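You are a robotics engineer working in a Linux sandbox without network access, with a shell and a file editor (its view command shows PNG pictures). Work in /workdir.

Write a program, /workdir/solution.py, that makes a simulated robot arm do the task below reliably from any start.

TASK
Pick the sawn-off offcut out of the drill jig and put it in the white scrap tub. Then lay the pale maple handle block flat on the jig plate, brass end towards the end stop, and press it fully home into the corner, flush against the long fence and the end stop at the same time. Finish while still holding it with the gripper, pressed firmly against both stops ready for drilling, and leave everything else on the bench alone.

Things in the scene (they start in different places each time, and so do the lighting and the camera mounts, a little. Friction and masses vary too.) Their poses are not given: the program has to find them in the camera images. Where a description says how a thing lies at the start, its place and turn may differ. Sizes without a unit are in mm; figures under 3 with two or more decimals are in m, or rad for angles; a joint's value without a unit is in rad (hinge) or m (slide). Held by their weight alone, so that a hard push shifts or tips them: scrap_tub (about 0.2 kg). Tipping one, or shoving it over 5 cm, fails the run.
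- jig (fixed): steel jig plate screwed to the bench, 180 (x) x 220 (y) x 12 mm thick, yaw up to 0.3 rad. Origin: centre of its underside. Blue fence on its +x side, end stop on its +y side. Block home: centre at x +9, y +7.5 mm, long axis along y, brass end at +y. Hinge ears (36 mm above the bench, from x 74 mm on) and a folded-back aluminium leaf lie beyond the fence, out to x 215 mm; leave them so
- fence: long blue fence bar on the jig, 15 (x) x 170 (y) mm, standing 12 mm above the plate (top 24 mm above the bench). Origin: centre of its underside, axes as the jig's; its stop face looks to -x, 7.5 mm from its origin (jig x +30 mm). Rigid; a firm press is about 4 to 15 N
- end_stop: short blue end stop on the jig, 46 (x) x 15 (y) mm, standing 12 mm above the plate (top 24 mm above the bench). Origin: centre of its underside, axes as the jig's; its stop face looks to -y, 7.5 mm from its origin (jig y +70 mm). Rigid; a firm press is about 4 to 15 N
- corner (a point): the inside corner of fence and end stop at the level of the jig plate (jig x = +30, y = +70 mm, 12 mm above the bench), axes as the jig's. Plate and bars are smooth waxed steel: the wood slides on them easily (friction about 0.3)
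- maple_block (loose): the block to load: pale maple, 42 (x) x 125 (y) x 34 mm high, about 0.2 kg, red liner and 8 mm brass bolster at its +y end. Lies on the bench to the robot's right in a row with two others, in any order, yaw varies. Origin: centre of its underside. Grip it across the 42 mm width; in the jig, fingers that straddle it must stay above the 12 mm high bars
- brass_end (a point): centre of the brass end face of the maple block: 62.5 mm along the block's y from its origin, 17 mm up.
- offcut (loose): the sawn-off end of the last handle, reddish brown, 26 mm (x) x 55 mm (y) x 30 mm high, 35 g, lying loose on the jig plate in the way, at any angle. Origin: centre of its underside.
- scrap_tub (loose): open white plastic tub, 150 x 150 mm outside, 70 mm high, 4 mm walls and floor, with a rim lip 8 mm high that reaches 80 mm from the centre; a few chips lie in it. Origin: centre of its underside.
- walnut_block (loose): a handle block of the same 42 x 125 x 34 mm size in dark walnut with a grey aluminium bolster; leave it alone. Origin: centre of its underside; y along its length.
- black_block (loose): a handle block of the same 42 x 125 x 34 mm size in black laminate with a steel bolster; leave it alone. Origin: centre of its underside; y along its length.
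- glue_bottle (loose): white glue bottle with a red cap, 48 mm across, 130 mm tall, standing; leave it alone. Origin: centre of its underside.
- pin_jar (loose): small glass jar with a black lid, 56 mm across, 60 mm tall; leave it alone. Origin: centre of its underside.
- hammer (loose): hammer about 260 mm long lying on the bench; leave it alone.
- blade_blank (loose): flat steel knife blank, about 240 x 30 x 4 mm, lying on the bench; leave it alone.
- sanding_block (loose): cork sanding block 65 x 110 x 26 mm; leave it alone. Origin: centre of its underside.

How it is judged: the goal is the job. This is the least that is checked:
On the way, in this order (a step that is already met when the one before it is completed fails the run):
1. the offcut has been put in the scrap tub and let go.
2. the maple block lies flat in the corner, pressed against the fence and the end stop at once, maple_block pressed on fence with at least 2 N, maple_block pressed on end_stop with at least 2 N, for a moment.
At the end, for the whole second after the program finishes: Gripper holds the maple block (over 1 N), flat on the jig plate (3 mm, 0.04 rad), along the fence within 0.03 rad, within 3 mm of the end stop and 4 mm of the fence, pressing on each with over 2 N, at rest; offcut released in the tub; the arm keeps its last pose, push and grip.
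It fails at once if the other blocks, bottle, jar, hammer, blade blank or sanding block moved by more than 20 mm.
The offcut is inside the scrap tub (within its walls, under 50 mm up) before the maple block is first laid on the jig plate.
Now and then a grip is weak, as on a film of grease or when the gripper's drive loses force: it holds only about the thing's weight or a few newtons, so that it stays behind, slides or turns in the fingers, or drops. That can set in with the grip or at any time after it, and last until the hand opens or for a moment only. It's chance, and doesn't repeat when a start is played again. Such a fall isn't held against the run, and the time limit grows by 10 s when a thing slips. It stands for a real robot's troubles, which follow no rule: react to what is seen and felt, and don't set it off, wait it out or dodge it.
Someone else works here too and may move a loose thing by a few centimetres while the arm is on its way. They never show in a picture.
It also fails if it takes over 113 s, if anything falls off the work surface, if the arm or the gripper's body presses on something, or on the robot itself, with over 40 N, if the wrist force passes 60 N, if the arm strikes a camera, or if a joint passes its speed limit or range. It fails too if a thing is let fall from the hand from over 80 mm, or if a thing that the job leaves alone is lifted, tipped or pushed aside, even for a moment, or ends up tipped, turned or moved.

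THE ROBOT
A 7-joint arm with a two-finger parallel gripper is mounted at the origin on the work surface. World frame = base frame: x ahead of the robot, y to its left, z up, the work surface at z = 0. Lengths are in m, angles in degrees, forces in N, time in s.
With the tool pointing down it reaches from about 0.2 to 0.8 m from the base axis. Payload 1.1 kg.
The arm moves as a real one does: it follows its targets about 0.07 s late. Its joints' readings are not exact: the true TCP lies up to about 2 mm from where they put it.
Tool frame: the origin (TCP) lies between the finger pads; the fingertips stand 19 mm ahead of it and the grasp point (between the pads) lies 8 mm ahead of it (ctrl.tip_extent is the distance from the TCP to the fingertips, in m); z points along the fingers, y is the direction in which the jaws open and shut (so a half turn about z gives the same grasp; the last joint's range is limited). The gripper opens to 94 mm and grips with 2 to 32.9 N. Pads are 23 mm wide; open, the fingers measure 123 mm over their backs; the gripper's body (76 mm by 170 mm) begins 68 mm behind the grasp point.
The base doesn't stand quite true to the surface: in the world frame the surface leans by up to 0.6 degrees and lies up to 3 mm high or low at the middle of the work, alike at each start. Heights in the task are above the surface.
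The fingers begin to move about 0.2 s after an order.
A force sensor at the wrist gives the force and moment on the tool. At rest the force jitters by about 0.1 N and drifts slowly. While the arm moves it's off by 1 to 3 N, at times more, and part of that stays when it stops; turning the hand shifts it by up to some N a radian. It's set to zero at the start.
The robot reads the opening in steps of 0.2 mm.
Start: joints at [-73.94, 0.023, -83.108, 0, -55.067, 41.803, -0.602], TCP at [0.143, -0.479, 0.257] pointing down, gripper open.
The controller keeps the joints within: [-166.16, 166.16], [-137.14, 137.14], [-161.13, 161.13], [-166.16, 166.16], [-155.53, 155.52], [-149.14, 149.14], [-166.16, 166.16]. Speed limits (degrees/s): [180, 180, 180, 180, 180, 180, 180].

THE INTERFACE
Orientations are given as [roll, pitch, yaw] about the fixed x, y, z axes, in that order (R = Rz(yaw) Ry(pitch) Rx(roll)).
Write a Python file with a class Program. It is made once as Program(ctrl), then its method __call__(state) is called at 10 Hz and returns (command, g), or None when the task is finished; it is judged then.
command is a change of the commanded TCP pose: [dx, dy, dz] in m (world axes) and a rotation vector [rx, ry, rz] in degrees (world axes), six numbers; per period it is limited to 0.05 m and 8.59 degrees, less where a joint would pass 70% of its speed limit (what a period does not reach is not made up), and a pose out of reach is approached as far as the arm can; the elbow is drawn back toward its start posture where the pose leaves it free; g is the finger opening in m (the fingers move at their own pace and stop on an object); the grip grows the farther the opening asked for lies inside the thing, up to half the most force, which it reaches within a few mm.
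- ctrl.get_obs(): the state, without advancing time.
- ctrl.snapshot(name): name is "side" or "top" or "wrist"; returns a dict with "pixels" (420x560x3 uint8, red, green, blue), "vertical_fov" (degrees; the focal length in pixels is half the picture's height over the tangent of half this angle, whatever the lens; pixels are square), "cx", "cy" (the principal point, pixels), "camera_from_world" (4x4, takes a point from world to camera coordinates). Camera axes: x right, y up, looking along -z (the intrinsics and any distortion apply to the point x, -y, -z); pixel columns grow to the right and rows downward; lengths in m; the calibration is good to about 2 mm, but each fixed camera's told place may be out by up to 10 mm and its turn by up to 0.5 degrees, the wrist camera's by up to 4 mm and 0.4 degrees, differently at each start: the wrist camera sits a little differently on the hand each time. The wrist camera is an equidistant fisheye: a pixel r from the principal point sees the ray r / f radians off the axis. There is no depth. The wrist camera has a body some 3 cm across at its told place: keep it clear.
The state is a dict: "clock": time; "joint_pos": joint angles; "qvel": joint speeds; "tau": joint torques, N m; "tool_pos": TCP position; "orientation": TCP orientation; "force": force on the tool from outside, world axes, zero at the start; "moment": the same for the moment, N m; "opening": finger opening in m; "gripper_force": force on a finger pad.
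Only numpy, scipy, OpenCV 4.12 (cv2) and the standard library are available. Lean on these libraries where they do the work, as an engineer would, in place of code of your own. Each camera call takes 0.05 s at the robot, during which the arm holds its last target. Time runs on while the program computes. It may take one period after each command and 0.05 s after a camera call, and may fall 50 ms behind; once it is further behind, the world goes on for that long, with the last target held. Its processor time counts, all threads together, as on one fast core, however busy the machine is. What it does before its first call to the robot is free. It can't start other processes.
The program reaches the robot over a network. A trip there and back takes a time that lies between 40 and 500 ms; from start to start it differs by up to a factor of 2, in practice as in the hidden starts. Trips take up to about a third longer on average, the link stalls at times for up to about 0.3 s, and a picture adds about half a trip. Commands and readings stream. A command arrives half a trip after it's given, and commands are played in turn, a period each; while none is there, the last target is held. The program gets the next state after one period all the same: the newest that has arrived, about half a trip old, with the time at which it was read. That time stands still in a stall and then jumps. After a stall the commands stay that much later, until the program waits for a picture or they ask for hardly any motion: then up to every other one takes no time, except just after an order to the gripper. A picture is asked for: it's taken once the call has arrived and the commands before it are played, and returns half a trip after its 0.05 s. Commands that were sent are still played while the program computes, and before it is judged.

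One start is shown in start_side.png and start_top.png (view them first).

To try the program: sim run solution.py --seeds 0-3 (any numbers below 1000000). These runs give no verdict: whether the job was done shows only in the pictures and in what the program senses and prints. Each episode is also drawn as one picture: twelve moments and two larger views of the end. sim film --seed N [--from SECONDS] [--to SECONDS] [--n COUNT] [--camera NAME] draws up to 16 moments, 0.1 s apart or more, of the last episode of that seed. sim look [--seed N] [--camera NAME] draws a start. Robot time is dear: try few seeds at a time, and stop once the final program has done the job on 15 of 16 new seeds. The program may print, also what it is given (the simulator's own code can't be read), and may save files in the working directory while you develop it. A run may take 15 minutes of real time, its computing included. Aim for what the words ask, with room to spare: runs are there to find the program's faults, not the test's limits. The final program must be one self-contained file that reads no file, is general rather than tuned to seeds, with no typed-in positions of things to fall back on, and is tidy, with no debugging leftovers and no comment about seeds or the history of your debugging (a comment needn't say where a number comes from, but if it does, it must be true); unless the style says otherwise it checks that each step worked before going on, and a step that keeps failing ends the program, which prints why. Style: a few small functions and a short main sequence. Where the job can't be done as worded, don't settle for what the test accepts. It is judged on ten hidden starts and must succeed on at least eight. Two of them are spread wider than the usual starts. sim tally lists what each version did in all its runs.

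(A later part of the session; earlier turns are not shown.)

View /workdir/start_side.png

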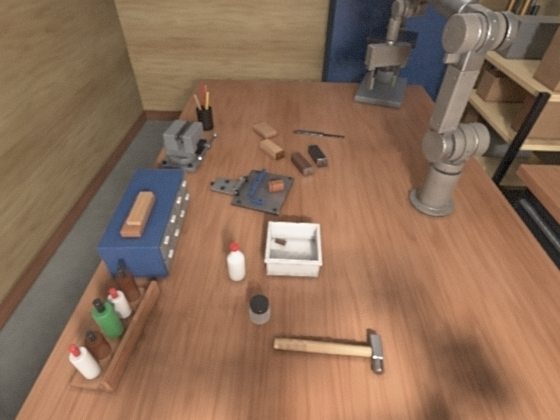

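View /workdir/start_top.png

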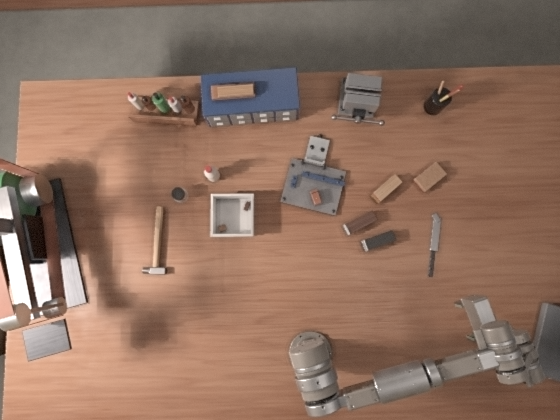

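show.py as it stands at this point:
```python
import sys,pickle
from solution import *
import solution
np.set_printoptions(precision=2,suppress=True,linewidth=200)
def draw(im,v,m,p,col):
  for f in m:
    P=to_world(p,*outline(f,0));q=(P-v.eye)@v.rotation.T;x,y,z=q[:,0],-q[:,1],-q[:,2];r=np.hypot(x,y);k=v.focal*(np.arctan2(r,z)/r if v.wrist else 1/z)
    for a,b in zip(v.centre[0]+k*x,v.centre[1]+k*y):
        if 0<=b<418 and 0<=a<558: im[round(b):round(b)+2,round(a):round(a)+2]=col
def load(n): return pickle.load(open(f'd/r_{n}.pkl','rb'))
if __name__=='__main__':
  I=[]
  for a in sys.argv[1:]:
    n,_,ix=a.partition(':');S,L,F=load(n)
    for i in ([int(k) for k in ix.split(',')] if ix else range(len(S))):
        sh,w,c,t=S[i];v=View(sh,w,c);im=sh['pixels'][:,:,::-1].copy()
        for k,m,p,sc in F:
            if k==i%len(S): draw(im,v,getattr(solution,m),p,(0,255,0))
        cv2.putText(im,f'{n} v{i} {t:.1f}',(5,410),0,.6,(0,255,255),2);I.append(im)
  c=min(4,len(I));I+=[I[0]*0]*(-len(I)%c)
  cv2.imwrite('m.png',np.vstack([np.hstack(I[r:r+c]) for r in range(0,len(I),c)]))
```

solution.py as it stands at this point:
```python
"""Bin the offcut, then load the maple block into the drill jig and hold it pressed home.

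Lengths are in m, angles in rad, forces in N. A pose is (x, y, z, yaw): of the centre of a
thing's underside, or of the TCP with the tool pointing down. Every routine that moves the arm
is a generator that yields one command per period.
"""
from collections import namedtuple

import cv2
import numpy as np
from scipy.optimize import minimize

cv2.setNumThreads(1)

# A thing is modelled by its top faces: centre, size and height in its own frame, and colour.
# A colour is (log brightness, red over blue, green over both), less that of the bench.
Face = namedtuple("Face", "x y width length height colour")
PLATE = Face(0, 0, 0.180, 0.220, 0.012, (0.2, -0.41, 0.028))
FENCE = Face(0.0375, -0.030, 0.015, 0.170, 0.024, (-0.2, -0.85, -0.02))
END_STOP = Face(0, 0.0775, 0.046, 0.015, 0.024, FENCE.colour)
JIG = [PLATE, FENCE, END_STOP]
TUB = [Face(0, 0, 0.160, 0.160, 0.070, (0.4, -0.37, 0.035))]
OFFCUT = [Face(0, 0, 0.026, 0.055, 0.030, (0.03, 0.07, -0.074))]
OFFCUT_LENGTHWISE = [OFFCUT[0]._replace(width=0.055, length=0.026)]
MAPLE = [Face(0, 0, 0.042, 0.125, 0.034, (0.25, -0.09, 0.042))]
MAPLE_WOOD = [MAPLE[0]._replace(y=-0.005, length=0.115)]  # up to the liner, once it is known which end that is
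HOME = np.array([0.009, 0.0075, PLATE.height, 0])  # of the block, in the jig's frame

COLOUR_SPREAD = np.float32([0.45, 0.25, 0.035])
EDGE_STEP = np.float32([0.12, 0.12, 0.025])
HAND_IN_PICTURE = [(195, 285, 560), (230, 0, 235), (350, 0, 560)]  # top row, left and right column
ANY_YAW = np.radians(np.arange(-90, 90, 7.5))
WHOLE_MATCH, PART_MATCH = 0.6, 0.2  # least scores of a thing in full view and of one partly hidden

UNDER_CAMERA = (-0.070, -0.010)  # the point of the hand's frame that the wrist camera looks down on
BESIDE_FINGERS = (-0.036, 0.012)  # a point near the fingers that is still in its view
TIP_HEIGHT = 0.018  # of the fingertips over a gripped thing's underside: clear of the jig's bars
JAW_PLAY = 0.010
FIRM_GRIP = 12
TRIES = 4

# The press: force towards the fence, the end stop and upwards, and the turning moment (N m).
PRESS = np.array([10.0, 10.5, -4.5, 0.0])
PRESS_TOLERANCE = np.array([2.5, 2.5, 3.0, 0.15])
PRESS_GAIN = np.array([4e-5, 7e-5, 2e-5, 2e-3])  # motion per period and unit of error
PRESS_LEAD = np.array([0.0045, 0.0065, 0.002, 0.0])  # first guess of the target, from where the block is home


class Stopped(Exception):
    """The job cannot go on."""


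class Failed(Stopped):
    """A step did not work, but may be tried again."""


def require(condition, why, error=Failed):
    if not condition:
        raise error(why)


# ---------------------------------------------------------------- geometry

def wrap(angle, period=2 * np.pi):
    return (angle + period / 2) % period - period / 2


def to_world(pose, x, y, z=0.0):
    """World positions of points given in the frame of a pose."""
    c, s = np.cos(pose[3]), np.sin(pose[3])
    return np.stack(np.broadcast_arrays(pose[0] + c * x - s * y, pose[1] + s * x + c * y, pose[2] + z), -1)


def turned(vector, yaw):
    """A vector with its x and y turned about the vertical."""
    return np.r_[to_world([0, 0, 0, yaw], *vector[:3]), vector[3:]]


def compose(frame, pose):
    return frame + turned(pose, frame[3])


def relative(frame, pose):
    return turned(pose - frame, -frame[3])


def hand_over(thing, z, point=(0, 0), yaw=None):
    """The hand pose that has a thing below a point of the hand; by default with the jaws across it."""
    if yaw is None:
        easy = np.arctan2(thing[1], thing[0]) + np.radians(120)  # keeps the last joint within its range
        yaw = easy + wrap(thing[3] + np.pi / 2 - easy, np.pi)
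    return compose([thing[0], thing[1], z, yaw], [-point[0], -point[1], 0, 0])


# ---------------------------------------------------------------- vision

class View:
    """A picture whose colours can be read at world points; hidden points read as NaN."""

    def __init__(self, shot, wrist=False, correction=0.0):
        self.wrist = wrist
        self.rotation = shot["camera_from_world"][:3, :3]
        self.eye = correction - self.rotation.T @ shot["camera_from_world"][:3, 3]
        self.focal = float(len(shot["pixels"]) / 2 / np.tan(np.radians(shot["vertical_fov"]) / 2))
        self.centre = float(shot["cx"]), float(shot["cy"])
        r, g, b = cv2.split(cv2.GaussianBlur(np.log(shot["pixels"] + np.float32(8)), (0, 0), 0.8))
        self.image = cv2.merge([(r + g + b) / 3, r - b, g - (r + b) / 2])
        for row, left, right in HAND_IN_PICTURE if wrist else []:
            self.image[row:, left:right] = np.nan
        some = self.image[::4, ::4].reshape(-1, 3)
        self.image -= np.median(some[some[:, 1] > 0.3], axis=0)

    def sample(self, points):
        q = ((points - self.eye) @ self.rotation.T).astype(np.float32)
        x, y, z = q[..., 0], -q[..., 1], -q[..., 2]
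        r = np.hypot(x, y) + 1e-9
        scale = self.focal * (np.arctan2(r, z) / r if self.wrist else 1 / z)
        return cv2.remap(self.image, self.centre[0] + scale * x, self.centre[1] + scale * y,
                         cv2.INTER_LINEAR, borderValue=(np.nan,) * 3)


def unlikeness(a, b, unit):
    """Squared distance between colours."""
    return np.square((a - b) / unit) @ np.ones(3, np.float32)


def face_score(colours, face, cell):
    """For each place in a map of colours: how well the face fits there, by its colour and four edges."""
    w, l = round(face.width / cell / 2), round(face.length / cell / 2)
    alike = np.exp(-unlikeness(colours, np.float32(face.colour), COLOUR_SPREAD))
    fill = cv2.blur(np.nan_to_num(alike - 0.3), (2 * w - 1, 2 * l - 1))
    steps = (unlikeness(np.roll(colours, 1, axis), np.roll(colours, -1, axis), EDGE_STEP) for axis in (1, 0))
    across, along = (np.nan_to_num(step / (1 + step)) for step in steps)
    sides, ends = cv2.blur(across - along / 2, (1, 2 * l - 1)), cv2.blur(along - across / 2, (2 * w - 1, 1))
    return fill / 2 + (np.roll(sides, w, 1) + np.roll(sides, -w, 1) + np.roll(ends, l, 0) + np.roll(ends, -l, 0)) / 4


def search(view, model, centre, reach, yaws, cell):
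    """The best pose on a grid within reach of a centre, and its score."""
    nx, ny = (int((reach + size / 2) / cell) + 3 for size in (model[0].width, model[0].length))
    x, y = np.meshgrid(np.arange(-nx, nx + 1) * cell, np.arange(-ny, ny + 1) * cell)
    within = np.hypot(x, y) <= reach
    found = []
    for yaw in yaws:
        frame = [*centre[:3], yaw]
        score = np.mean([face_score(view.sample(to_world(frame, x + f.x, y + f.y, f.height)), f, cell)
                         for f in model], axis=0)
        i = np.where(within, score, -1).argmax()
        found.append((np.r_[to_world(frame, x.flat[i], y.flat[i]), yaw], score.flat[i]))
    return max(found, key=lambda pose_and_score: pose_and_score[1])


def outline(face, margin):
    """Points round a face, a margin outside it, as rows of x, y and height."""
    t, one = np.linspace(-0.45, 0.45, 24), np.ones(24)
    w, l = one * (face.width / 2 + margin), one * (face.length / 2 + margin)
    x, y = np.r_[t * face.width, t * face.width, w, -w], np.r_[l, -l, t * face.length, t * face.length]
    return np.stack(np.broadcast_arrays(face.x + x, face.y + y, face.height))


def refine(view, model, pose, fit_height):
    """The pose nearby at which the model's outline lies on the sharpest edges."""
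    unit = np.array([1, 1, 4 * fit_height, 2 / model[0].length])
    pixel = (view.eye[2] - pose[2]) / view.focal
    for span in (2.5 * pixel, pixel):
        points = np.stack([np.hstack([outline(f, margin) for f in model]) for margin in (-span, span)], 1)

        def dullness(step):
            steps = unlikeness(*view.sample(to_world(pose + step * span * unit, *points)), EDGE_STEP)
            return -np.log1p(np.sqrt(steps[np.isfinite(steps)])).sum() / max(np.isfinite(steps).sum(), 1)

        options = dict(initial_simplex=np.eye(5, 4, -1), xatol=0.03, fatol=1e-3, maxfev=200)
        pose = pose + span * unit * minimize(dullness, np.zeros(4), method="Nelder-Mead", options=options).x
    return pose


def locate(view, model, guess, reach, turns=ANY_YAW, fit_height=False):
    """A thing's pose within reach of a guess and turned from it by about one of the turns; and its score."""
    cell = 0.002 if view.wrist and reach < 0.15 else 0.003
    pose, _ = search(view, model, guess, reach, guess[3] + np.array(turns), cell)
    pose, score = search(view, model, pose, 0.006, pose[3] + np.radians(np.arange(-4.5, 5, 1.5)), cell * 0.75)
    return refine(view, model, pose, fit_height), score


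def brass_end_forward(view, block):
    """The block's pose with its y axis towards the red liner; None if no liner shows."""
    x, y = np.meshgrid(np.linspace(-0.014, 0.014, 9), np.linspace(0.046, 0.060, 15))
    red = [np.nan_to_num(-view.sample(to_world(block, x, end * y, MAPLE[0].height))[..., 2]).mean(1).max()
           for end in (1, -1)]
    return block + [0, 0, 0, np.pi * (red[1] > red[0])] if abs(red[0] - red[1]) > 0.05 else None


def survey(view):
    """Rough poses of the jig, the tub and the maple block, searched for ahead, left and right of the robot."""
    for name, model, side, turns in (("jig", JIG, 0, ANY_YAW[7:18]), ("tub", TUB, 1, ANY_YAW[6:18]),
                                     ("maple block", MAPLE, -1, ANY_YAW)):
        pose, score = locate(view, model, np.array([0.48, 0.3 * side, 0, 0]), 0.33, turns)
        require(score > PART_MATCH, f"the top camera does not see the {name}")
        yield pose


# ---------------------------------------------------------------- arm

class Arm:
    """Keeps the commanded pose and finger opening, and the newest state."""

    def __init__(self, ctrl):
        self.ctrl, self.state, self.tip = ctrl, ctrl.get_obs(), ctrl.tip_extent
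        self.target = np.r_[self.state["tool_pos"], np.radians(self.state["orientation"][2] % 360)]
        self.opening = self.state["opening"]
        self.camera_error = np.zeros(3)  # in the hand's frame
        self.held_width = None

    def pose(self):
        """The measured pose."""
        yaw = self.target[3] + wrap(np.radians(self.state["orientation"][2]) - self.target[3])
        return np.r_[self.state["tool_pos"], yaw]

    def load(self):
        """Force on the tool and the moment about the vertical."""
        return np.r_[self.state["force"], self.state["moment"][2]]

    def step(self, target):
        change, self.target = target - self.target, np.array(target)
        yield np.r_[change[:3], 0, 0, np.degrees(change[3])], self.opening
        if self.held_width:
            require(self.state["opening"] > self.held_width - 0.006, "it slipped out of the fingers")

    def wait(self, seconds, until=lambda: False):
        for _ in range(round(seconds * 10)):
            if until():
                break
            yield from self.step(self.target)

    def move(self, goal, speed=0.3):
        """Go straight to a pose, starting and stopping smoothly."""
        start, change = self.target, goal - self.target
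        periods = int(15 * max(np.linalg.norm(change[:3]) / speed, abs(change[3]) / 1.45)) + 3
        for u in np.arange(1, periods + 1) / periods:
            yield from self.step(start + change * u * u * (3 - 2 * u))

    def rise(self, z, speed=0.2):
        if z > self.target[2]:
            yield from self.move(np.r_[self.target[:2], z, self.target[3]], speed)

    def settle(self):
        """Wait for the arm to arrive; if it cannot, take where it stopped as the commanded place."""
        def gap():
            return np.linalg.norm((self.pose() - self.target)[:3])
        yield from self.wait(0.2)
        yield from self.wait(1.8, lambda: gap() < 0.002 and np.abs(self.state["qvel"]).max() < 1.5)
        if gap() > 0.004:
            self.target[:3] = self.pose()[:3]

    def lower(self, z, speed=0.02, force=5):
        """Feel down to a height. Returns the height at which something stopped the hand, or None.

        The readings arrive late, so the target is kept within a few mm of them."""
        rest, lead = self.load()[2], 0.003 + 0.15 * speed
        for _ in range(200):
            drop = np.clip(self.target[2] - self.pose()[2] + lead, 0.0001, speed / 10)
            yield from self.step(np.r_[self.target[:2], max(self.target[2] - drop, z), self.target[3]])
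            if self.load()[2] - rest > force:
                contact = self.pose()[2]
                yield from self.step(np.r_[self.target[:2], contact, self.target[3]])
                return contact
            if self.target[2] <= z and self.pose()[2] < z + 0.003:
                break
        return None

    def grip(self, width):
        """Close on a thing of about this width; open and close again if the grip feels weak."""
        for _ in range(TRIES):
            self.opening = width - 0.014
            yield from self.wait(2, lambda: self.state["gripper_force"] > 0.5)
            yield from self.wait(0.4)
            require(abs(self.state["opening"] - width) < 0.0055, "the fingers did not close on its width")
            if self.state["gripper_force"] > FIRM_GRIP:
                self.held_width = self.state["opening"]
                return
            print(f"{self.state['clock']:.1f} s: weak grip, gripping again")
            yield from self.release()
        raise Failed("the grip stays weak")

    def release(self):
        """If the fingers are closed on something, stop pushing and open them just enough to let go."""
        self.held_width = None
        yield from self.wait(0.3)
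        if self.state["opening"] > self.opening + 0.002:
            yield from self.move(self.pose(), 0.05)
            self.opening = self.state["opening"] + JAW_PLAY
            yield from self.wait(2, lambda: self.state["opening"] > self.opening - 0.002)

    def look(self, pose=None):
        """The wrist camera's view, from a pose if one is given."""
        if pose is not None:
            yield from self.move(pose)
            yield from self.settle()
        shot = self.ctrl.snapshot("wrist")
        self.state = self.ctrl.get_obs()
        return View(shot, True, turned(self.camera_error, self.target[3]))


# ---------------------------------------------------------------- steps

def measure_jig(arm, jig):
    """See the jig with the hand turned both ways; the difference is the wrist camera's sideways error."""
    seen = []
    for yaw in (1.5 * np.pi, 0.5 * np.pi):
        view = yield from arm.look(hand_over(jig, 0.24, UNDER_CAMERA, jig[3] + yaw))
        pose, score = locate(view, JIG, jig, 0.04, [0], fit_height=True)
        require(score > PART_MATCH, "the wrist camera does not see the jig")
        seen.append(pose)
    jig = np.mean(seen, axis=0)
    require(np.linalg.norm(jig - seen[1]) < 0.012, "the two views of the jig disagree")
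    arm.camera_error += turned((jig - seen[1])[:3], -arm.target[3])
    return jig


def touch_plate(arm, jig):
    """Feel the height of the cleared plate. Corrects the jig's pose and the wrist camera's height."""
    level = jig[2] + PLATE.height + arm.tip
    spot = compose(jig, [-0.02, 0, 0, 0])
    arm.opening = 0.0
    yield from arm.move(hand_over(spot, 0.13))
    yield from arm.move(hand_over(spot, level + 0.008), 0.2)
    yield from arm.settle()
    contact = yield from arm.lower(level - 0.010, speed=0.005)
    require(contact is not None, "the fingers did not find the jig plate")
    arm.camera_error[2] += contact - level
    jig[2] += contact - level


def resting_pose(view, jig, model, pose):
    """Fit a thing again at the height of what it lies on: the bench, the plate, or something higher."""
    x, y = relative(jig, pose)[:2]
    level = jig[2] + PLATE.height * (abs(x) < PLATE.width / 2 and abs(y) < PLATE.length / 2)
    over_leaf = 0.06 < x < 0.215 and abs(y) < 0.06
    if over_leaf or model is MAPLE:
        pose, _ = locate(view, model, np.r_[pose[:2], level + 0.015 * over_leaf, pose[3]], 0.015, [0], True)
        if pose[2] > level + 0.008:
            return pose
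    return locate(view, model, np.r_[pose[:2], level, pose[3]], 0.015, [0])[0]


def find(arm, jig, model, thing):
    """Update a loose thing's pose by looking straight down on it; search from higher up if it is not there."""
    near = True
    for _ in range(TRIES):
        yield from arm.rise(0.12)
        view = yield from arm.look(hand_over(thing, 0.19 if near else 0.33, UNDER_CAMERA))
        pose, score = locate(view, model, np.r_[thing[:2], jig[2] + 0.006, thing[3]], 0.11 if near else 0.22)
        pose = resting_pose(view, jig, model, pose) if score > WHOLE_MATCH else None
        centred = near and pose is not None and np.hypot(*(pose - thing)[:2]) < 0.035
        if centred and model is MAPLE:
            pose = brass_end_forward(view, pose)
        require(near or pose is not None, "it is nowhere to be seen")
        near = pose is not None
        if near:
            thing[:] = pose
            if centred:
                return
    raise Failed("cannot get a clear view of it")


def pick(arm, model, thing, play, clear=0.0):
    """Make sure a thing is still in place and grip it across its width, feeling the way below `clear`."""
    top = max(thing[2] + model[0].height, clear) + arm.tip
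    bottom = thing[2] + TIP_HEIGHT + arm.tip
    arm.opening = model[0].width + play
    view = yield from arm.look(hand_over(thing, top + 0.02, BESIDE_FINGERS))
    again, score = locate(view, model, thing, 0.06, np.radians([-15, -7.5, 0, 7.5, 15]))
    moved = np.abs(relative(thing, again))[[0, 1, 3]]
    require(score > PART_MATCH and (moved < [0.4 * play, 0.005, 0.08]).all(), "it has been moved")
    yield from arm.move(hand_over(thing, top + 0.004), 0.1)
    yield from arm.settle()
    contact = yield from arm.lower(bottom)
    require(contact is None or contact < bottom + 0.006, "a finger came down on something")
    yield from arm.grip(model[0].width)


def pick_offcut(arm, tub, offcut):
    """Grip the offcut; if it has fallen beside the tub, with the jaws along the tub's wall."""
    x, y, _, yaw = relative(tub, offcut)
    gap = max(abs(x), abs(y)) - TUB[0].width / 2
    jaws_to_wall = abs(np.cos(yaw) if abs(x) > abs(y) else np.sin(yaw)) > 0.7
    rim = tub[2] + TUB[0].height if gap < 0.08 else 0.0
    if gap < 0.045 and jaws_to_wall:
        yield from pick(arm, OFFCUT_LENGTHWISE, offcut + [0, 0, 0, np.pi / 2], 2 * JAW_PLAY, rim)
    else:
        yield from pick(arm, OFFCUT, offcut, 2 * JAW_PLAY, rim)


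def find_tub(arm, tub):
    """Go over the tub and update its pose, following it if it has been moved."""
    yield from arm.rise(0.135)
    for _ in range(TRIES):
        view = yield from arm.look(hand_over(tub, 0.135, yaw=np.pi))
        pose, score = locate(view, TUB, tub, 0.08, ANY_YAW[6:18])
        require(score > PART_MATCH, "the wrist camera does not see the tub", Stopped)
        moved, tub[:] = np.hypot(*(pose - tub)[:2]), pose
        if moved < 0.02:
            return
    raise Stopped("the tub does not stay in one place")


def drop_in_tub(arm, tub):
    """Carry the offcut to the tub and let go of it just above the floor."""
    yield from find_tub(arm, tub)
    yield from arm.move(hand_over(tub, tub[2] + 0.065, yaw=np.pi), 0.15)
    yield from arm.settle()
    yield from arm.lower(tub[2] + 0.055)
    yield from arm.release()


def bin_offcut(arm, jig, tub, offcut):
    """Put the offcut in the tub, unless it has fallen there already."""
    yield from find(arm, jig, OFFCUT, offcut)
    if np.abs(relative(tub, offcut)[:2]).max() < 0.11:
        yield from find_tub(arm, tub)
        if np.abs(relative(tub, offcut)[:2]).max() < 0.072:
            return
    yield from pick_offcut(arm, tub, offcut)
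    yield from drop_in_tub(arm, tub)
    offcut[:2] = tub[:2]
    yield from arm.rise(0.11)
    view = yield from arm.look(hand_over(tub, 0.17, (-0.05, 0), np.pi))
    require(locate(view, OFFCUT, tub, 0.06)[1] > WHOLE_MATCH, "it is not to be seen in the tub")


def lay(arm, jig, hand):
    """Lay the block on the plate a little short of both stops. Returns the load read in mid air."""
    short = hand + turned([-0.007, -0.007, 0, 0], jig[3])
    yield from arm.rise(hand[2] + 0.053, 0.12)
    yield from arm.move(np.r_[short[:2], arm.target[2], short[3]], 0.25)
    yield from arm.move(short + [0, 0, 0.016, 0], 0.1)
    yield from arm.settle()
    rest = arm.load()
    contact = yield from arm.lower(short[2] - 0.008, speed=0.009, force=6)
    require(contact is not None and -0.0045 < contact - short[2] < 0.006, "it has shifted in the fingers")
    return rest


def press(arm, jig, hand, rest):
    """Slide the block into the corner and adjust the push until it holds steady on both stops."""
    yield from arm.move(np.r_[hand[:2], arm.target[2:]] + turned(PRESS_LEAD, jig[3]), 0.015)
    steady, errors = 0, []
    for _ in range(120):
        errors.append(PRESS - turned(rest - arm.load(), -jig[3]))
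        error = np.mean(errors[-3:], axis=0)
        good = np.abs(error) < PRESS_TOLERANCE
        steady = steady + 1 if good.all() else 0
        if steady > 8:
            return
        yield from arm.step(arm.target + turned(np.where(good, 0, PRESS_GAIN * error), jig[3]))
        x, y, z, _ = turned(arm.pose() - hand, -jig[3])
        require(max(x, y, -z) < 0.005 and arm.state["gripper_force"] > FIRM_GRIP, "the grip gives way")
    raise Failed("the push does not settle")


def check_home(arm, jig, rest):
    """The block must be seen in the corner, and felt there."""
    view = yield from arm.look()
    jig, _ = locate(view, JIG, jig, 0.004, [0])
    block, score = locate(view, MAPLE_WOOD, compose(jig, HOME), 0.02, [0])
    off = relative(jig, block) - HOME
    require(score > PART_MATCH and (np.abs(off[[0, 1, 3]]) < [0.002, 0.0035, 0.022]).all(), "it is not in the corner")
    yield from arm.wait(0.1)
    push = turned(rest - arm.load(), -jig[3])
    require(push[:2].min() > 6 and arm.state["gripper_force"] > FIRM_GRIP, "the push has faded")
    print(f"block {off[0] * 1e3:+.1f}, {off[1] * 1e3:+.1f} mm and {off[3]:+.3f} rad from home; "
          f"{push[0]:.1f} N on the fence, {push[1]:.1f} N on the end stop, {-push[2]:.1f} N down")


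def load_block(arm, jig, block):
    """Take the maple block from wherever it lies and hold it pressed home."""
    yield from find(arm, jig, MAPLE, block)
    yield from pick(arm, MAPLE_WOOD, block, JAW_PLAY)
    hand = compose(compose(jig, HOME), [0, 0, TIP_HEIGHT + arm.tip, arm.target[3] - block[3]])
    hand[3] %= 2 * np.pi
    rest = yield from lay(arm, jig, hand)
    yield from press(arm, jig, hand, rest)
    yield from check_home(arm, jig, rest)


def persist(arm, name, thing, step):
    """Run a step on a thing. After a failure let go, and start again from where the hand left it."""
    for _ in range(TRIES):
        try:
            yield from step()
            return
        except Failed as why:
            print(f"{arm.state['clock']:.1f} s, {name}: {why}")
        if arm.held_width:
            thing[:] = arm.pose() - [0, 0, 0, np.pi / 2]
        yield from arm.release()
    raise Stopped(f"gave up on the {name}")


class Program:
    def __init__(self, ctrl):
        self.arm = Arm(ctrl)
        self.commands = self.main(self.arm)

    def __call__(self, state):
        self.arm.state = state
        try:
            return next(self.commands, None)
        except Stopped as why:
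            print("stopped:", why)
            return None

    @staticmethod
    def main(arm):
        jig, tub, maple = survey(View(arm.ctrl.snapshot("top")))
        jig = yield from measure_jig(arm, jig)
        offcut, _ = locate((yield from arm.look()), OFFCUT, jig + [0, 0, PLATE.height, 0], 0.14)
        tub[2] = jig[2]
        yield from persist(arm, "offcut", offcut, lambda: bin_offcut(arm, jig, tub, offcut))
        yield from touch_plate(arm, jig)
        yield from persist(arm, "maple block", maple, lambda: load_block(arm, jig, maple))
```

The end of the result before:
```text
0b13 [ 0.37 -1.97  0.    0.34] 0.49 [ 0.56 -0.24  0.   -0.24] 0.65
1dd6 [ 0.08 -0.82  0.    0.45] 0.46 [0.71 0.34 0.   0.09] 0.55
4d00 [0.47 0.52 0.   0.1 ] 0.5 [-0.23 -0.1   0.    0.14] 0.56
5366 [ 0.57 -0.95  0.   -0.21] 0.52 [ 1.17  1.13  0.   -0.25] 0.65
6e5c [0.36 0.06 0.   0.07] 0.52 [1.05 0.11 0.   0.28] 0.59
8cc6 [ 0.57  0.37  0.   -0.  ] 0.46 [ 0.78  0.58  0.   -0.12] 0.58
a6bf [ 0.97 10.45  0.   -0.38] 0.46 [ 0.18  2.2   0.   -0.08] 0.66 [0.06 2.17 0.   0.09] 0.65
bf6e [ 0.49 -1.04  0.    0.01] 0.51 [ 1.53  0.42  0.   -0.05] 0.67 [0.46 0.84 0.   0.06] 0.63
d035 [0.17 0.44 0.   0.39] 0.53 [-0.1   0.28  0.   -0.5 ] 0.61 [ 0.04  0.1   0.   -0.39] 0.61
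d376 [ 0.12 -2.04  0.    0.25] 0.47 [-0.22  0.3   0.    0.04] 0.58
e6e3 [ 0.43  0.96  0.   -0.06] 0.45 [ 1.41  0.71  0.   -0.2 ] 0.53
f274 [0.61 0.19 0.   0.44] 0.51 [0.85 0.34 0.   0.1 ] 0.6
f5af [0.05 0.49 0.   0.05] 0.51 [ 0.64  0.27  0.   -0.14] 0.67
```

```bash
cd /workdir; python3 - <<'E'
import re
s=open('solution.py').read()
s=re.sub(r"MAPLE_WOOD = .*\n","MAPLE_WITH_LINER = MAPLE + [MAPLE[0]._replace(y=-0.0055, length=0.114)]  # the second face ends at the liner\n",s)
s=s.replace("MAPLE_WOOD","MAPLE_WITH_LINER")
open('solution.py','w').write(s)
E
sed -i "s/MAPLE_WOOD/MAPLE_WITH_LINER/g" tail.py
python3 - <<'E'
from show import *
import glob
for f in sorted(glob.glob('d/r_*')):
    S,L,F=pickle.load(open(f,'rb'));J=[x[2] for x in F if x[1]=='JIG'];k=[1e3,1e3,1e3,57.3]
    v=View(*S[-1][:3]);j,_=locate(v,JIG,J[-1],.004,[0]);b,sc=locate(v,MAPLE_WITH_LINER,compose(j,HOME),.02,[0]);o=[(relative(j,b)-HOME)*k,round(float(sc),2)]
    M=[x for x in F if x[1]=='MAPLE'][:-1]
    for a,h in zip(M,M[1:]):
        if h[3]<.8 and h[0]==a[0]+1:
            t=brass_end_forward(View(*S[a[0]][:3]),a[2]);p,sc=locate(View(*S[h[0]][:3]),MAPLE_WITH_LINER,t,.06,np.radians([-15,-7.5,0,7.5,15]));o+=[relative(t,p)*k,round(float(sc),2)]
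    print(f[4:8],*o)
E
awk 'length>120' solution.py
```

```text
0b13 [ 0.38 -2.    0.    0.26] 0.48 [ 0.57 -0.22  0.   -0.24] 0.63
1dd6 [ 0.17 -1.69  0.    0.27] 0.44 [0.62 0.33 0.   0.23] 0.54
4d00 [0.49 0.49 0.   0.03] 0.48 [-0.27 -0.13  0.    0.19] 0.54
5366 [ 0.57  0.46  0.   -0.28] 0.51 [ 1.06  1.15  0.   -0.09] 0.63
6e5c [0.35 0.07 0.   0.04] 0.51 [ 1.16 -0.06  0.   -0.05] 0.57
8cc6 [ 0.61  0.31  0.   -0.11] 0.45 [ 0.73  0.54  0.   -0.06] 0.55
a6bf [ 0.73  0.37  0.   -0.59] 0.43 [ 0.14  0.27  0.   -0.18] 0.63 [0.1  0.25 0.   0.07] 0.61
bf6e [ 0.5  -1.07  0.   -0.03] 0.5 [ 1.55  0.46  0.   -0.08] 0.64 [0.33 0.8  0.   0.36] 0.61
d035 [0.29 0.47 0.   0.19] 0.52 [-0.06  0.21  0.   -0.57] 0.59 [ 0.02  0.13  0.   -0.41] 0.59
d376 [0.15 0.59 0.   0.22] 0.46 [-0.17  0.31  0.   -0.  ] 0.57
e6e3 [ 0.43  0.97  0.   -0.04] 0.44 [ 1.42  0.7   0.   -0.17] 0.52
f274 [0.66 0.29 0.   0.31] 0.49 [0.9  0.35 0.   0.07] 0.58
f5af [0.01 0.47 0.   0.12] 0.5 [ 0.64  0.28  0.   -0.11] 0.66
```

```bash
cd /workdir; sim run solution.py --seeds 1000-1007
```

```text
seed 1000: ran (55.86 s, 0.92 s of it while the program computed)
  peaks (forces smoothed over 0.04 s; joint_speed as a share of its limit): {'wrist_N': 16.89, 'joint_speed': 0.47}; upsets: ['scrap_tub was moved 30 mm at 9.9 s']
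  printed:
    block +0.3, +0.2 mm and +0.007 rad from home; 7.5 N on the fence, 10.4 N on the end stop, 6.6 N down
seed 1001: ran (59.39 s, 0.94 s of it while the program computed)
  peaks (forces smoothed over 0.04 s; joint_speed as a share of its limit): {'wrist_N': 14.87, 'joint_speed': 0.46}; upsets: ['scrap_tub was moved 31 mm at 19.2 s']
  printed:
    block +0.7, -0.0 mm and +0.002 rad from home; 8.7 N on the fence, 8.1 N on the end stop, 6.1 N down
seed 1002: ran (59.94 s, 0.92 s of it while the program computed)
  peaks (forces smoothed over 0.04 s; joint_speed as a share of its limit): {'wrist_N': 17.68, 'joint_speed': 0.47}
  printed:
    block +0.6, -1.8 mm and -0.000 rad from home; 8.6 N on the fence, 9.3 N on the end stop, 6.3 N down
seed 1003: ran (63.25 s, 0.96 s of it while the program computed)
  peaks (forces smoothed over 0.04 s; joint_speed as a share of its limit): {'wrist_N': 20.06, 'joint_speed': 0.47}; upsets: ['scrap_tub was moved 34 mm at 20.4 s']
  printed:
    block +0.4, +0.8 mm and +0.004 rad from home; 9.6 N on the fence, 10.2 N on the end stop, 6.6 N down
seed 1004: ran (60.93 s, 0.92 s of it while the program computed)
  peaks (forces smoothed over 0.04 s; joint_speed as a share of its limit): {'wrist_N': 16.19, 'joint_speed': 0.47}; upsets: ['scrap_tub was moved 32 mm at 10.1 s']
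  printed:
    block +0.6, +0.5 mm and -0.001 rad from home; 7.9 N on the fence, 10.6 N on the end stop, 6.7 N down
seed 1005: ran (59.07 s, 0.91 s of it while the program computed)
  peaks (forces smoothed over 0.04 s; joint_speed as a share of its limit): {'wrist_N': 15.3, 'joint_speed': 0.47}
  printed:
    block +0.4, +0.3 mm and +0.006 rad from home; 8.7 N on the fence, 10.3 N on the end stop, 6.3 N down
seed 1006: ran (65.35 s, 0.77 s of it while the program computed)
  peaks (forces smoothed over 0.04 s; joint_speed as a share of its limit): {'wrist_N': 16.06, 'joint_speed': 0.46}; upsets: ['scrap_tub was moved 27 mm at 20.9 s']
  printed:
    45.5 s: weak grip, gripping again
    block +0.6, -0.8 mm and -0.001 rad from home; 8.9 N on the fence, 11.1 N on the end stop, 6.9 N down
seed 1007: ran (57.34 s, 0.92 s of it while the program computed)
  peaks (forces smoothed over 0.04 s; joint_speed as a share of its limit): {'wrist_N': 16.89, 'joint_speed': 0.47}; upsets: ['scrap_tub was moved 19 mm at 10.0 s']
  printed:
    block +0.1, -0.5 mm and +0.009 rad from home; 7.8 N on the fence, 10.9 N on the end stop, 7.2 N down
seed 1000 drawn, picture: /workdir/pics/film_23_1000.png
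seed 1001 drawn, picture: /workdir/pics/film_23_1001.png
seed 1002 drawn, picture: /workdir/pics/film_23_1002.png
seed 1003 drawn, picture: /workdir/pics/film_23_1003.png
seed 1004 drawn, picture: /workdir/pics/film_23_1004.png
seed 1005 drawn, picture: /workdir/pics/film_23_1005.png
seed 1006 drawn, picture: /workdir/pics/film_23_1006.png
seed 1007 drawn, picture: /workdir/pics/film_23_1007.png
8 run
```

View /workdir/pics/film_23_1006.png

```bash
cd /workdir; sim run solution.py --seeds 1008-1015
```

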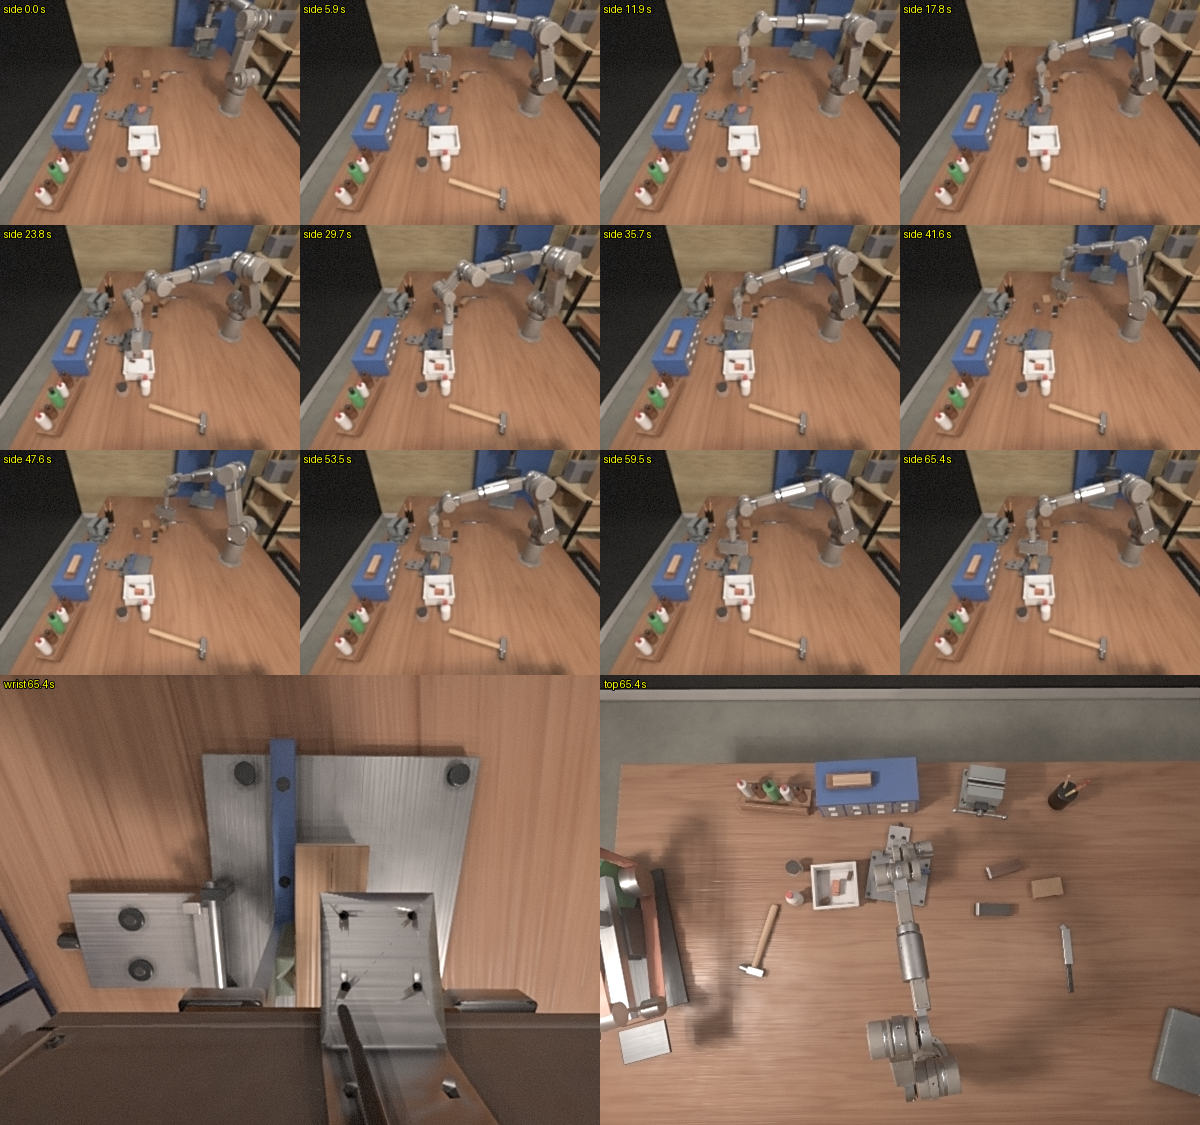

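```text
seed 1008: ran (63.52 s, 0.97 s of it while the program computed)
  peaks (forces smoothed over 0.04 s; joint_speed as a share of its limit): {'wrist_N': 16.47, 'joint_speed': 0.46}; upsets: ['scrap_tub was moved 19 mm at 20.4 s']
  printed:
    block +0.2, -0.9 mm and -0.003 rad from home; 8.5 N on the fence, 9.0 N on the end stop, 7.0 N down
seed 1009: ran (68.88 s, 1.06 s of it while the program computed)
  peaks (forces smoothed over 0.04 s; joint_speed as a share of its limit): {'wrist_N': 17.53, 'joint_speed': 0.49}; upsets: ['scrap_tub was moved 32 mm at 20.0 s']
  printed:
    43.5 s, maple block: it slipped out of the fingers
    block +0.1, +0.0 mm and +0.009 rad from home; 7.5 N on the fence, 11.2 N on the end stop, 7.1 N down
seed 1010: ran (66.06 s, 0.88 s of it while the program computed)
  peaks (forces smoothed over 0.04 s; joint_speed as a share of its limit): {'wrist_N': 15.84, 'joint_speed': 0.47}
  printed:
    block +0.6, +0.4 mm and -0.001 rad from home; 9.2 N on the fence, 10.5 N on the end stop, 6.6 N down
seed 1011: ran (62.13 s, 0.94 s of it while the program computed)
  peaks (forces smoothed over 0.04 s; joint_speed as a share of its limit): {'wrist_N': 22.91, 'joint_speed': 0.47}; upsets: ['scrap_tub was moved 32 mm at 20.9 s']
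  printed:
    block +0.2, +0.0 mm and +0.013 rad from home; 9.4 N on the fence, 8.7 N on the end stop, 7.3 N down
seed 1012: ran (80.68 s, 0.98 s of it while the program computed)
  peaks (forces smoothed over 0.04 s; joint_speed as a share of its limit): {'wrist_N': 18.74, 'joint_speed': 0.46}
  printed:
    54.3 s, maple block: it has shifted in the fingers
    block -0.2, +0.1 mm and +0.012 rad from home; 8.6 N on the fence, 8.8 N on the end stop, 7.1 N down
seed 1013: ran (60.79 s, 0.97 s of it while the program computed)
  peaks (forces smoothed over 0.04 s; joint_speed as a share of its limit): {'wrist_N': 15.8, 'joint_speed': 0.46}; upsets: ['scrap_tub was moved 30 mm at 18.7 s']
  printed:
    block +0.2, -0.3 mm and +0.001 rad from home; 8.6 N on the fence, 9.7 N on the end stop, 6.7 N down
seed 1014: ran (74.84 s, 0.94 s of it while the program computed)
  peaks (forces smoothed over 0.04 s; joint_speed as a share of its limit): {'wrist_N': 14.0, 'joint_speed': 0.46}
  printed:
    51.2 s, maple block: the grip gives way
    block +0.3, -1.7 mm and +0.003 rad from home; 8.8 N on the fence, 9.0 N on the end stop, 6.4 N down
seed 1015: ran (53.08 s, 0.88 s of it while the program computed)
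  peaks (forces smoothed over 0.04 s; joint_speed as a share of its limit): {'wrist_N': 18.11, 'joint_speed': 0.47}; upsets: ['scrap_tub was moved 29 mm at 17.5 s']
  printed:
    block +0.5, -1.2 mm and +0.003 rad from home; 7.5 N on the fence, 10.8 N on the end stop, 7.2 N down
seed 1008 drawn, picture: /workdir/pics/film_31_1008.png
seed 1009 drawn, picture: /workdir/pics/film_31_1009.png
seed 1010 drawn, picture: /workdir/pics/film_31_1010.png
seed 1011 drawn, picture: /workdir/pics/film_31_1011.png
seed 1012 drawn, picture: /workdir/pics/film_31_1012.png
seed 1013 drawn, picture: /workdir/pics/film_31_1013.png
seed 1014 drawn, picture: /workdir/pics/film_31_1014.png
seed 1015 drawn, picture: /workdir/pics/film_31_1015.png
8 run
```

```bash
cd /workdir; for s in $(seq 1000 1015); do p=$(sim look --seed $s --camera top | awk '{print $2}'); mv $p looks/top_$s.png; done; python3 - <<'E'
import cv2,glob,numpy as np
T=[]
for s in range(1000,1016):
    f=cv2.imread(glob.glob(f'pics/film_*_{s}.png')[0]);w=f[675:,:600];t=cv2.resize(f[675:,600:],(560,420),interpolation=cv2.INTER_AREA);a=cv2.imread(f'looks/top_{s}.png')
    T.append(np.hstack([np.vstack([a[130:300,120:470],t[130:300,120:470]]),w[20:360,190:390]]))
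cv2.imwrite('m.png',np.vstack([np.hstack(T[r:r+4]) for r in range(0,16,4)]))
E
sim film --seed 1012 --from 44 --to 66 --n 12 --camera wrist; sim film --seed 1009 --from 41.5 --to 47 --n 8 --camera wrist; sim tally | tail -20
```

View /workdir/m.png

```text
picture: /workdir/pics/part_1_1012.png
picture: /workdir/pics/part_2_1009.png
version 1, probe.py: 1 runs, on seeds 0; peak wrist force 2 N, highest fall 0 mm, largest shift of a thing to be left alone 0 mm
version 2, exp.py: 1 runs, on seeds 0; peak wrist force 33 N, highest fall 8 mm, largest shift of a thing to be left alone 0 mm
version 3, dev.py: 3 runs, on seeds 1-3; peak wrist force 18 N, highest fall 8 mm, largest shift of a thing to be left alone 0 mm
version 4, dev.py: 4 runs, on seeds 18,35,43,50; peak wrist force 18 N, highest fall 8 mm, largest shift of a thing to be left alone 0 mm
version 5, devA.py: 1 runs, on seeds 4; peak wrist force 17 N, highest fall 38 mm, largest shift of a thing to be left alone 0 mm
version 6, devB.py: 1 runs, on seeds 5; peak wrist force 19 N, highest fall 5 mm, largest shift of a thing to be left alone 0 mm
version 7, dev.py: 3 runs, on seeds 65,67,70; peak wrist force 21 N, highest fall 5 mm, largest shift of a thing to be left alone 0 mm
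version 8, devC.py: 1 runs, on seeds 21; peak wrist force 17 N, highest fall 3 mm, largest shift of a thing to be left alone 0 mm
version 9, solution.py as it stands: 16 runs, on seeds 1000-1015; peak wrist force 23 N, highest fall 8 mm, largest shift of a thing to be left alone 0 mm
```

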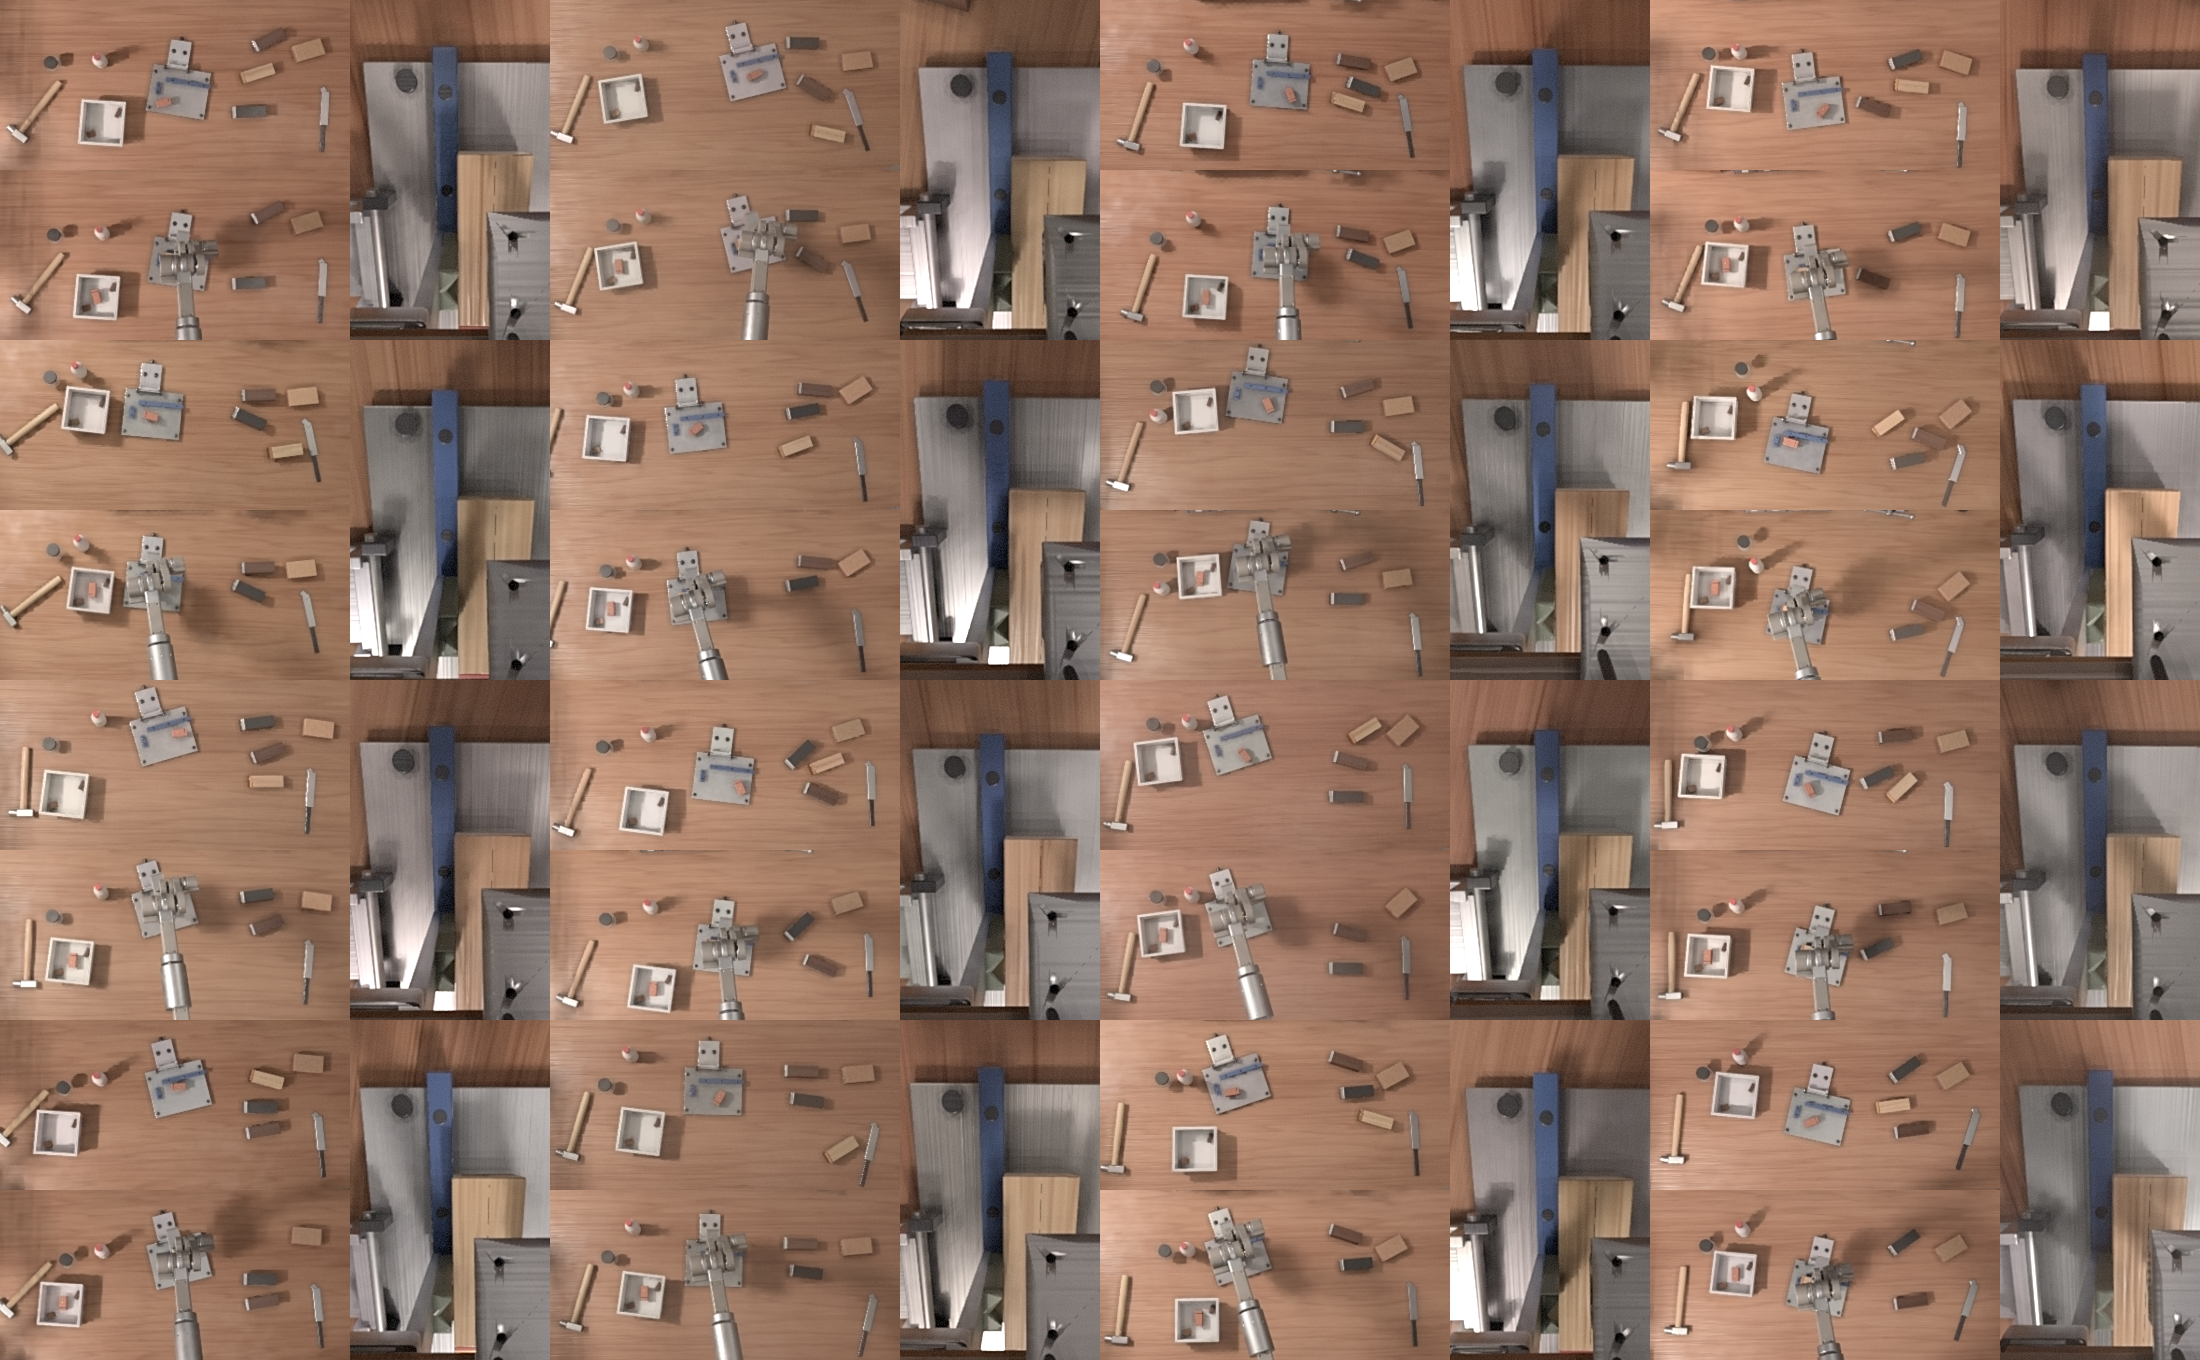

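View /workdir/pics/part_1_1012.png

```bash
cd /workdir; mkdir -p devfiles; mv probe.py exp.py vis.py t[0-9].py dev*.py tail.py inj.py show.py lg.py tl.py m.png m2.png poses.npy d looks devfiles/; rm -rf __pycache__; ls; grep -n "open(\|seed\|pickle" solution.py; sim tally | tail -1
```

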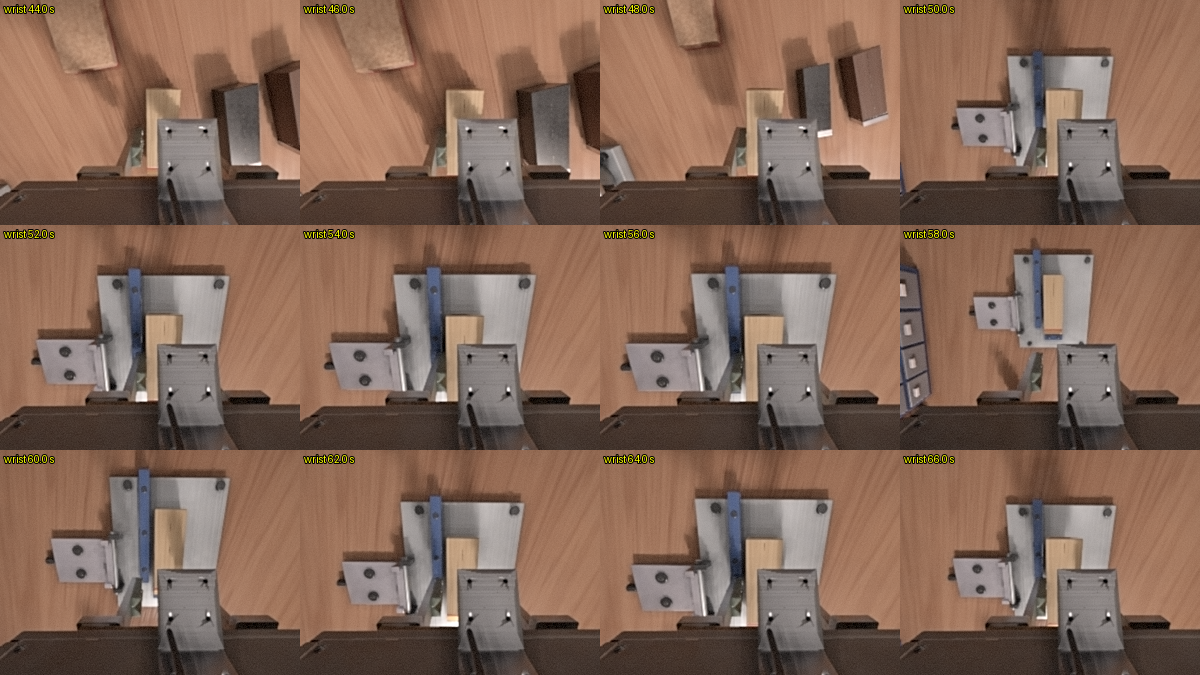

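```text
devfiles
pics
solution.py
start_side.png
start_top.png
version 9, solution.py as it stands: 16 runs, on seeds 1000-1015; peak wrist force 23 N, highest fall 8 mm, largest shift of a thing to be left alone 0 mm
```

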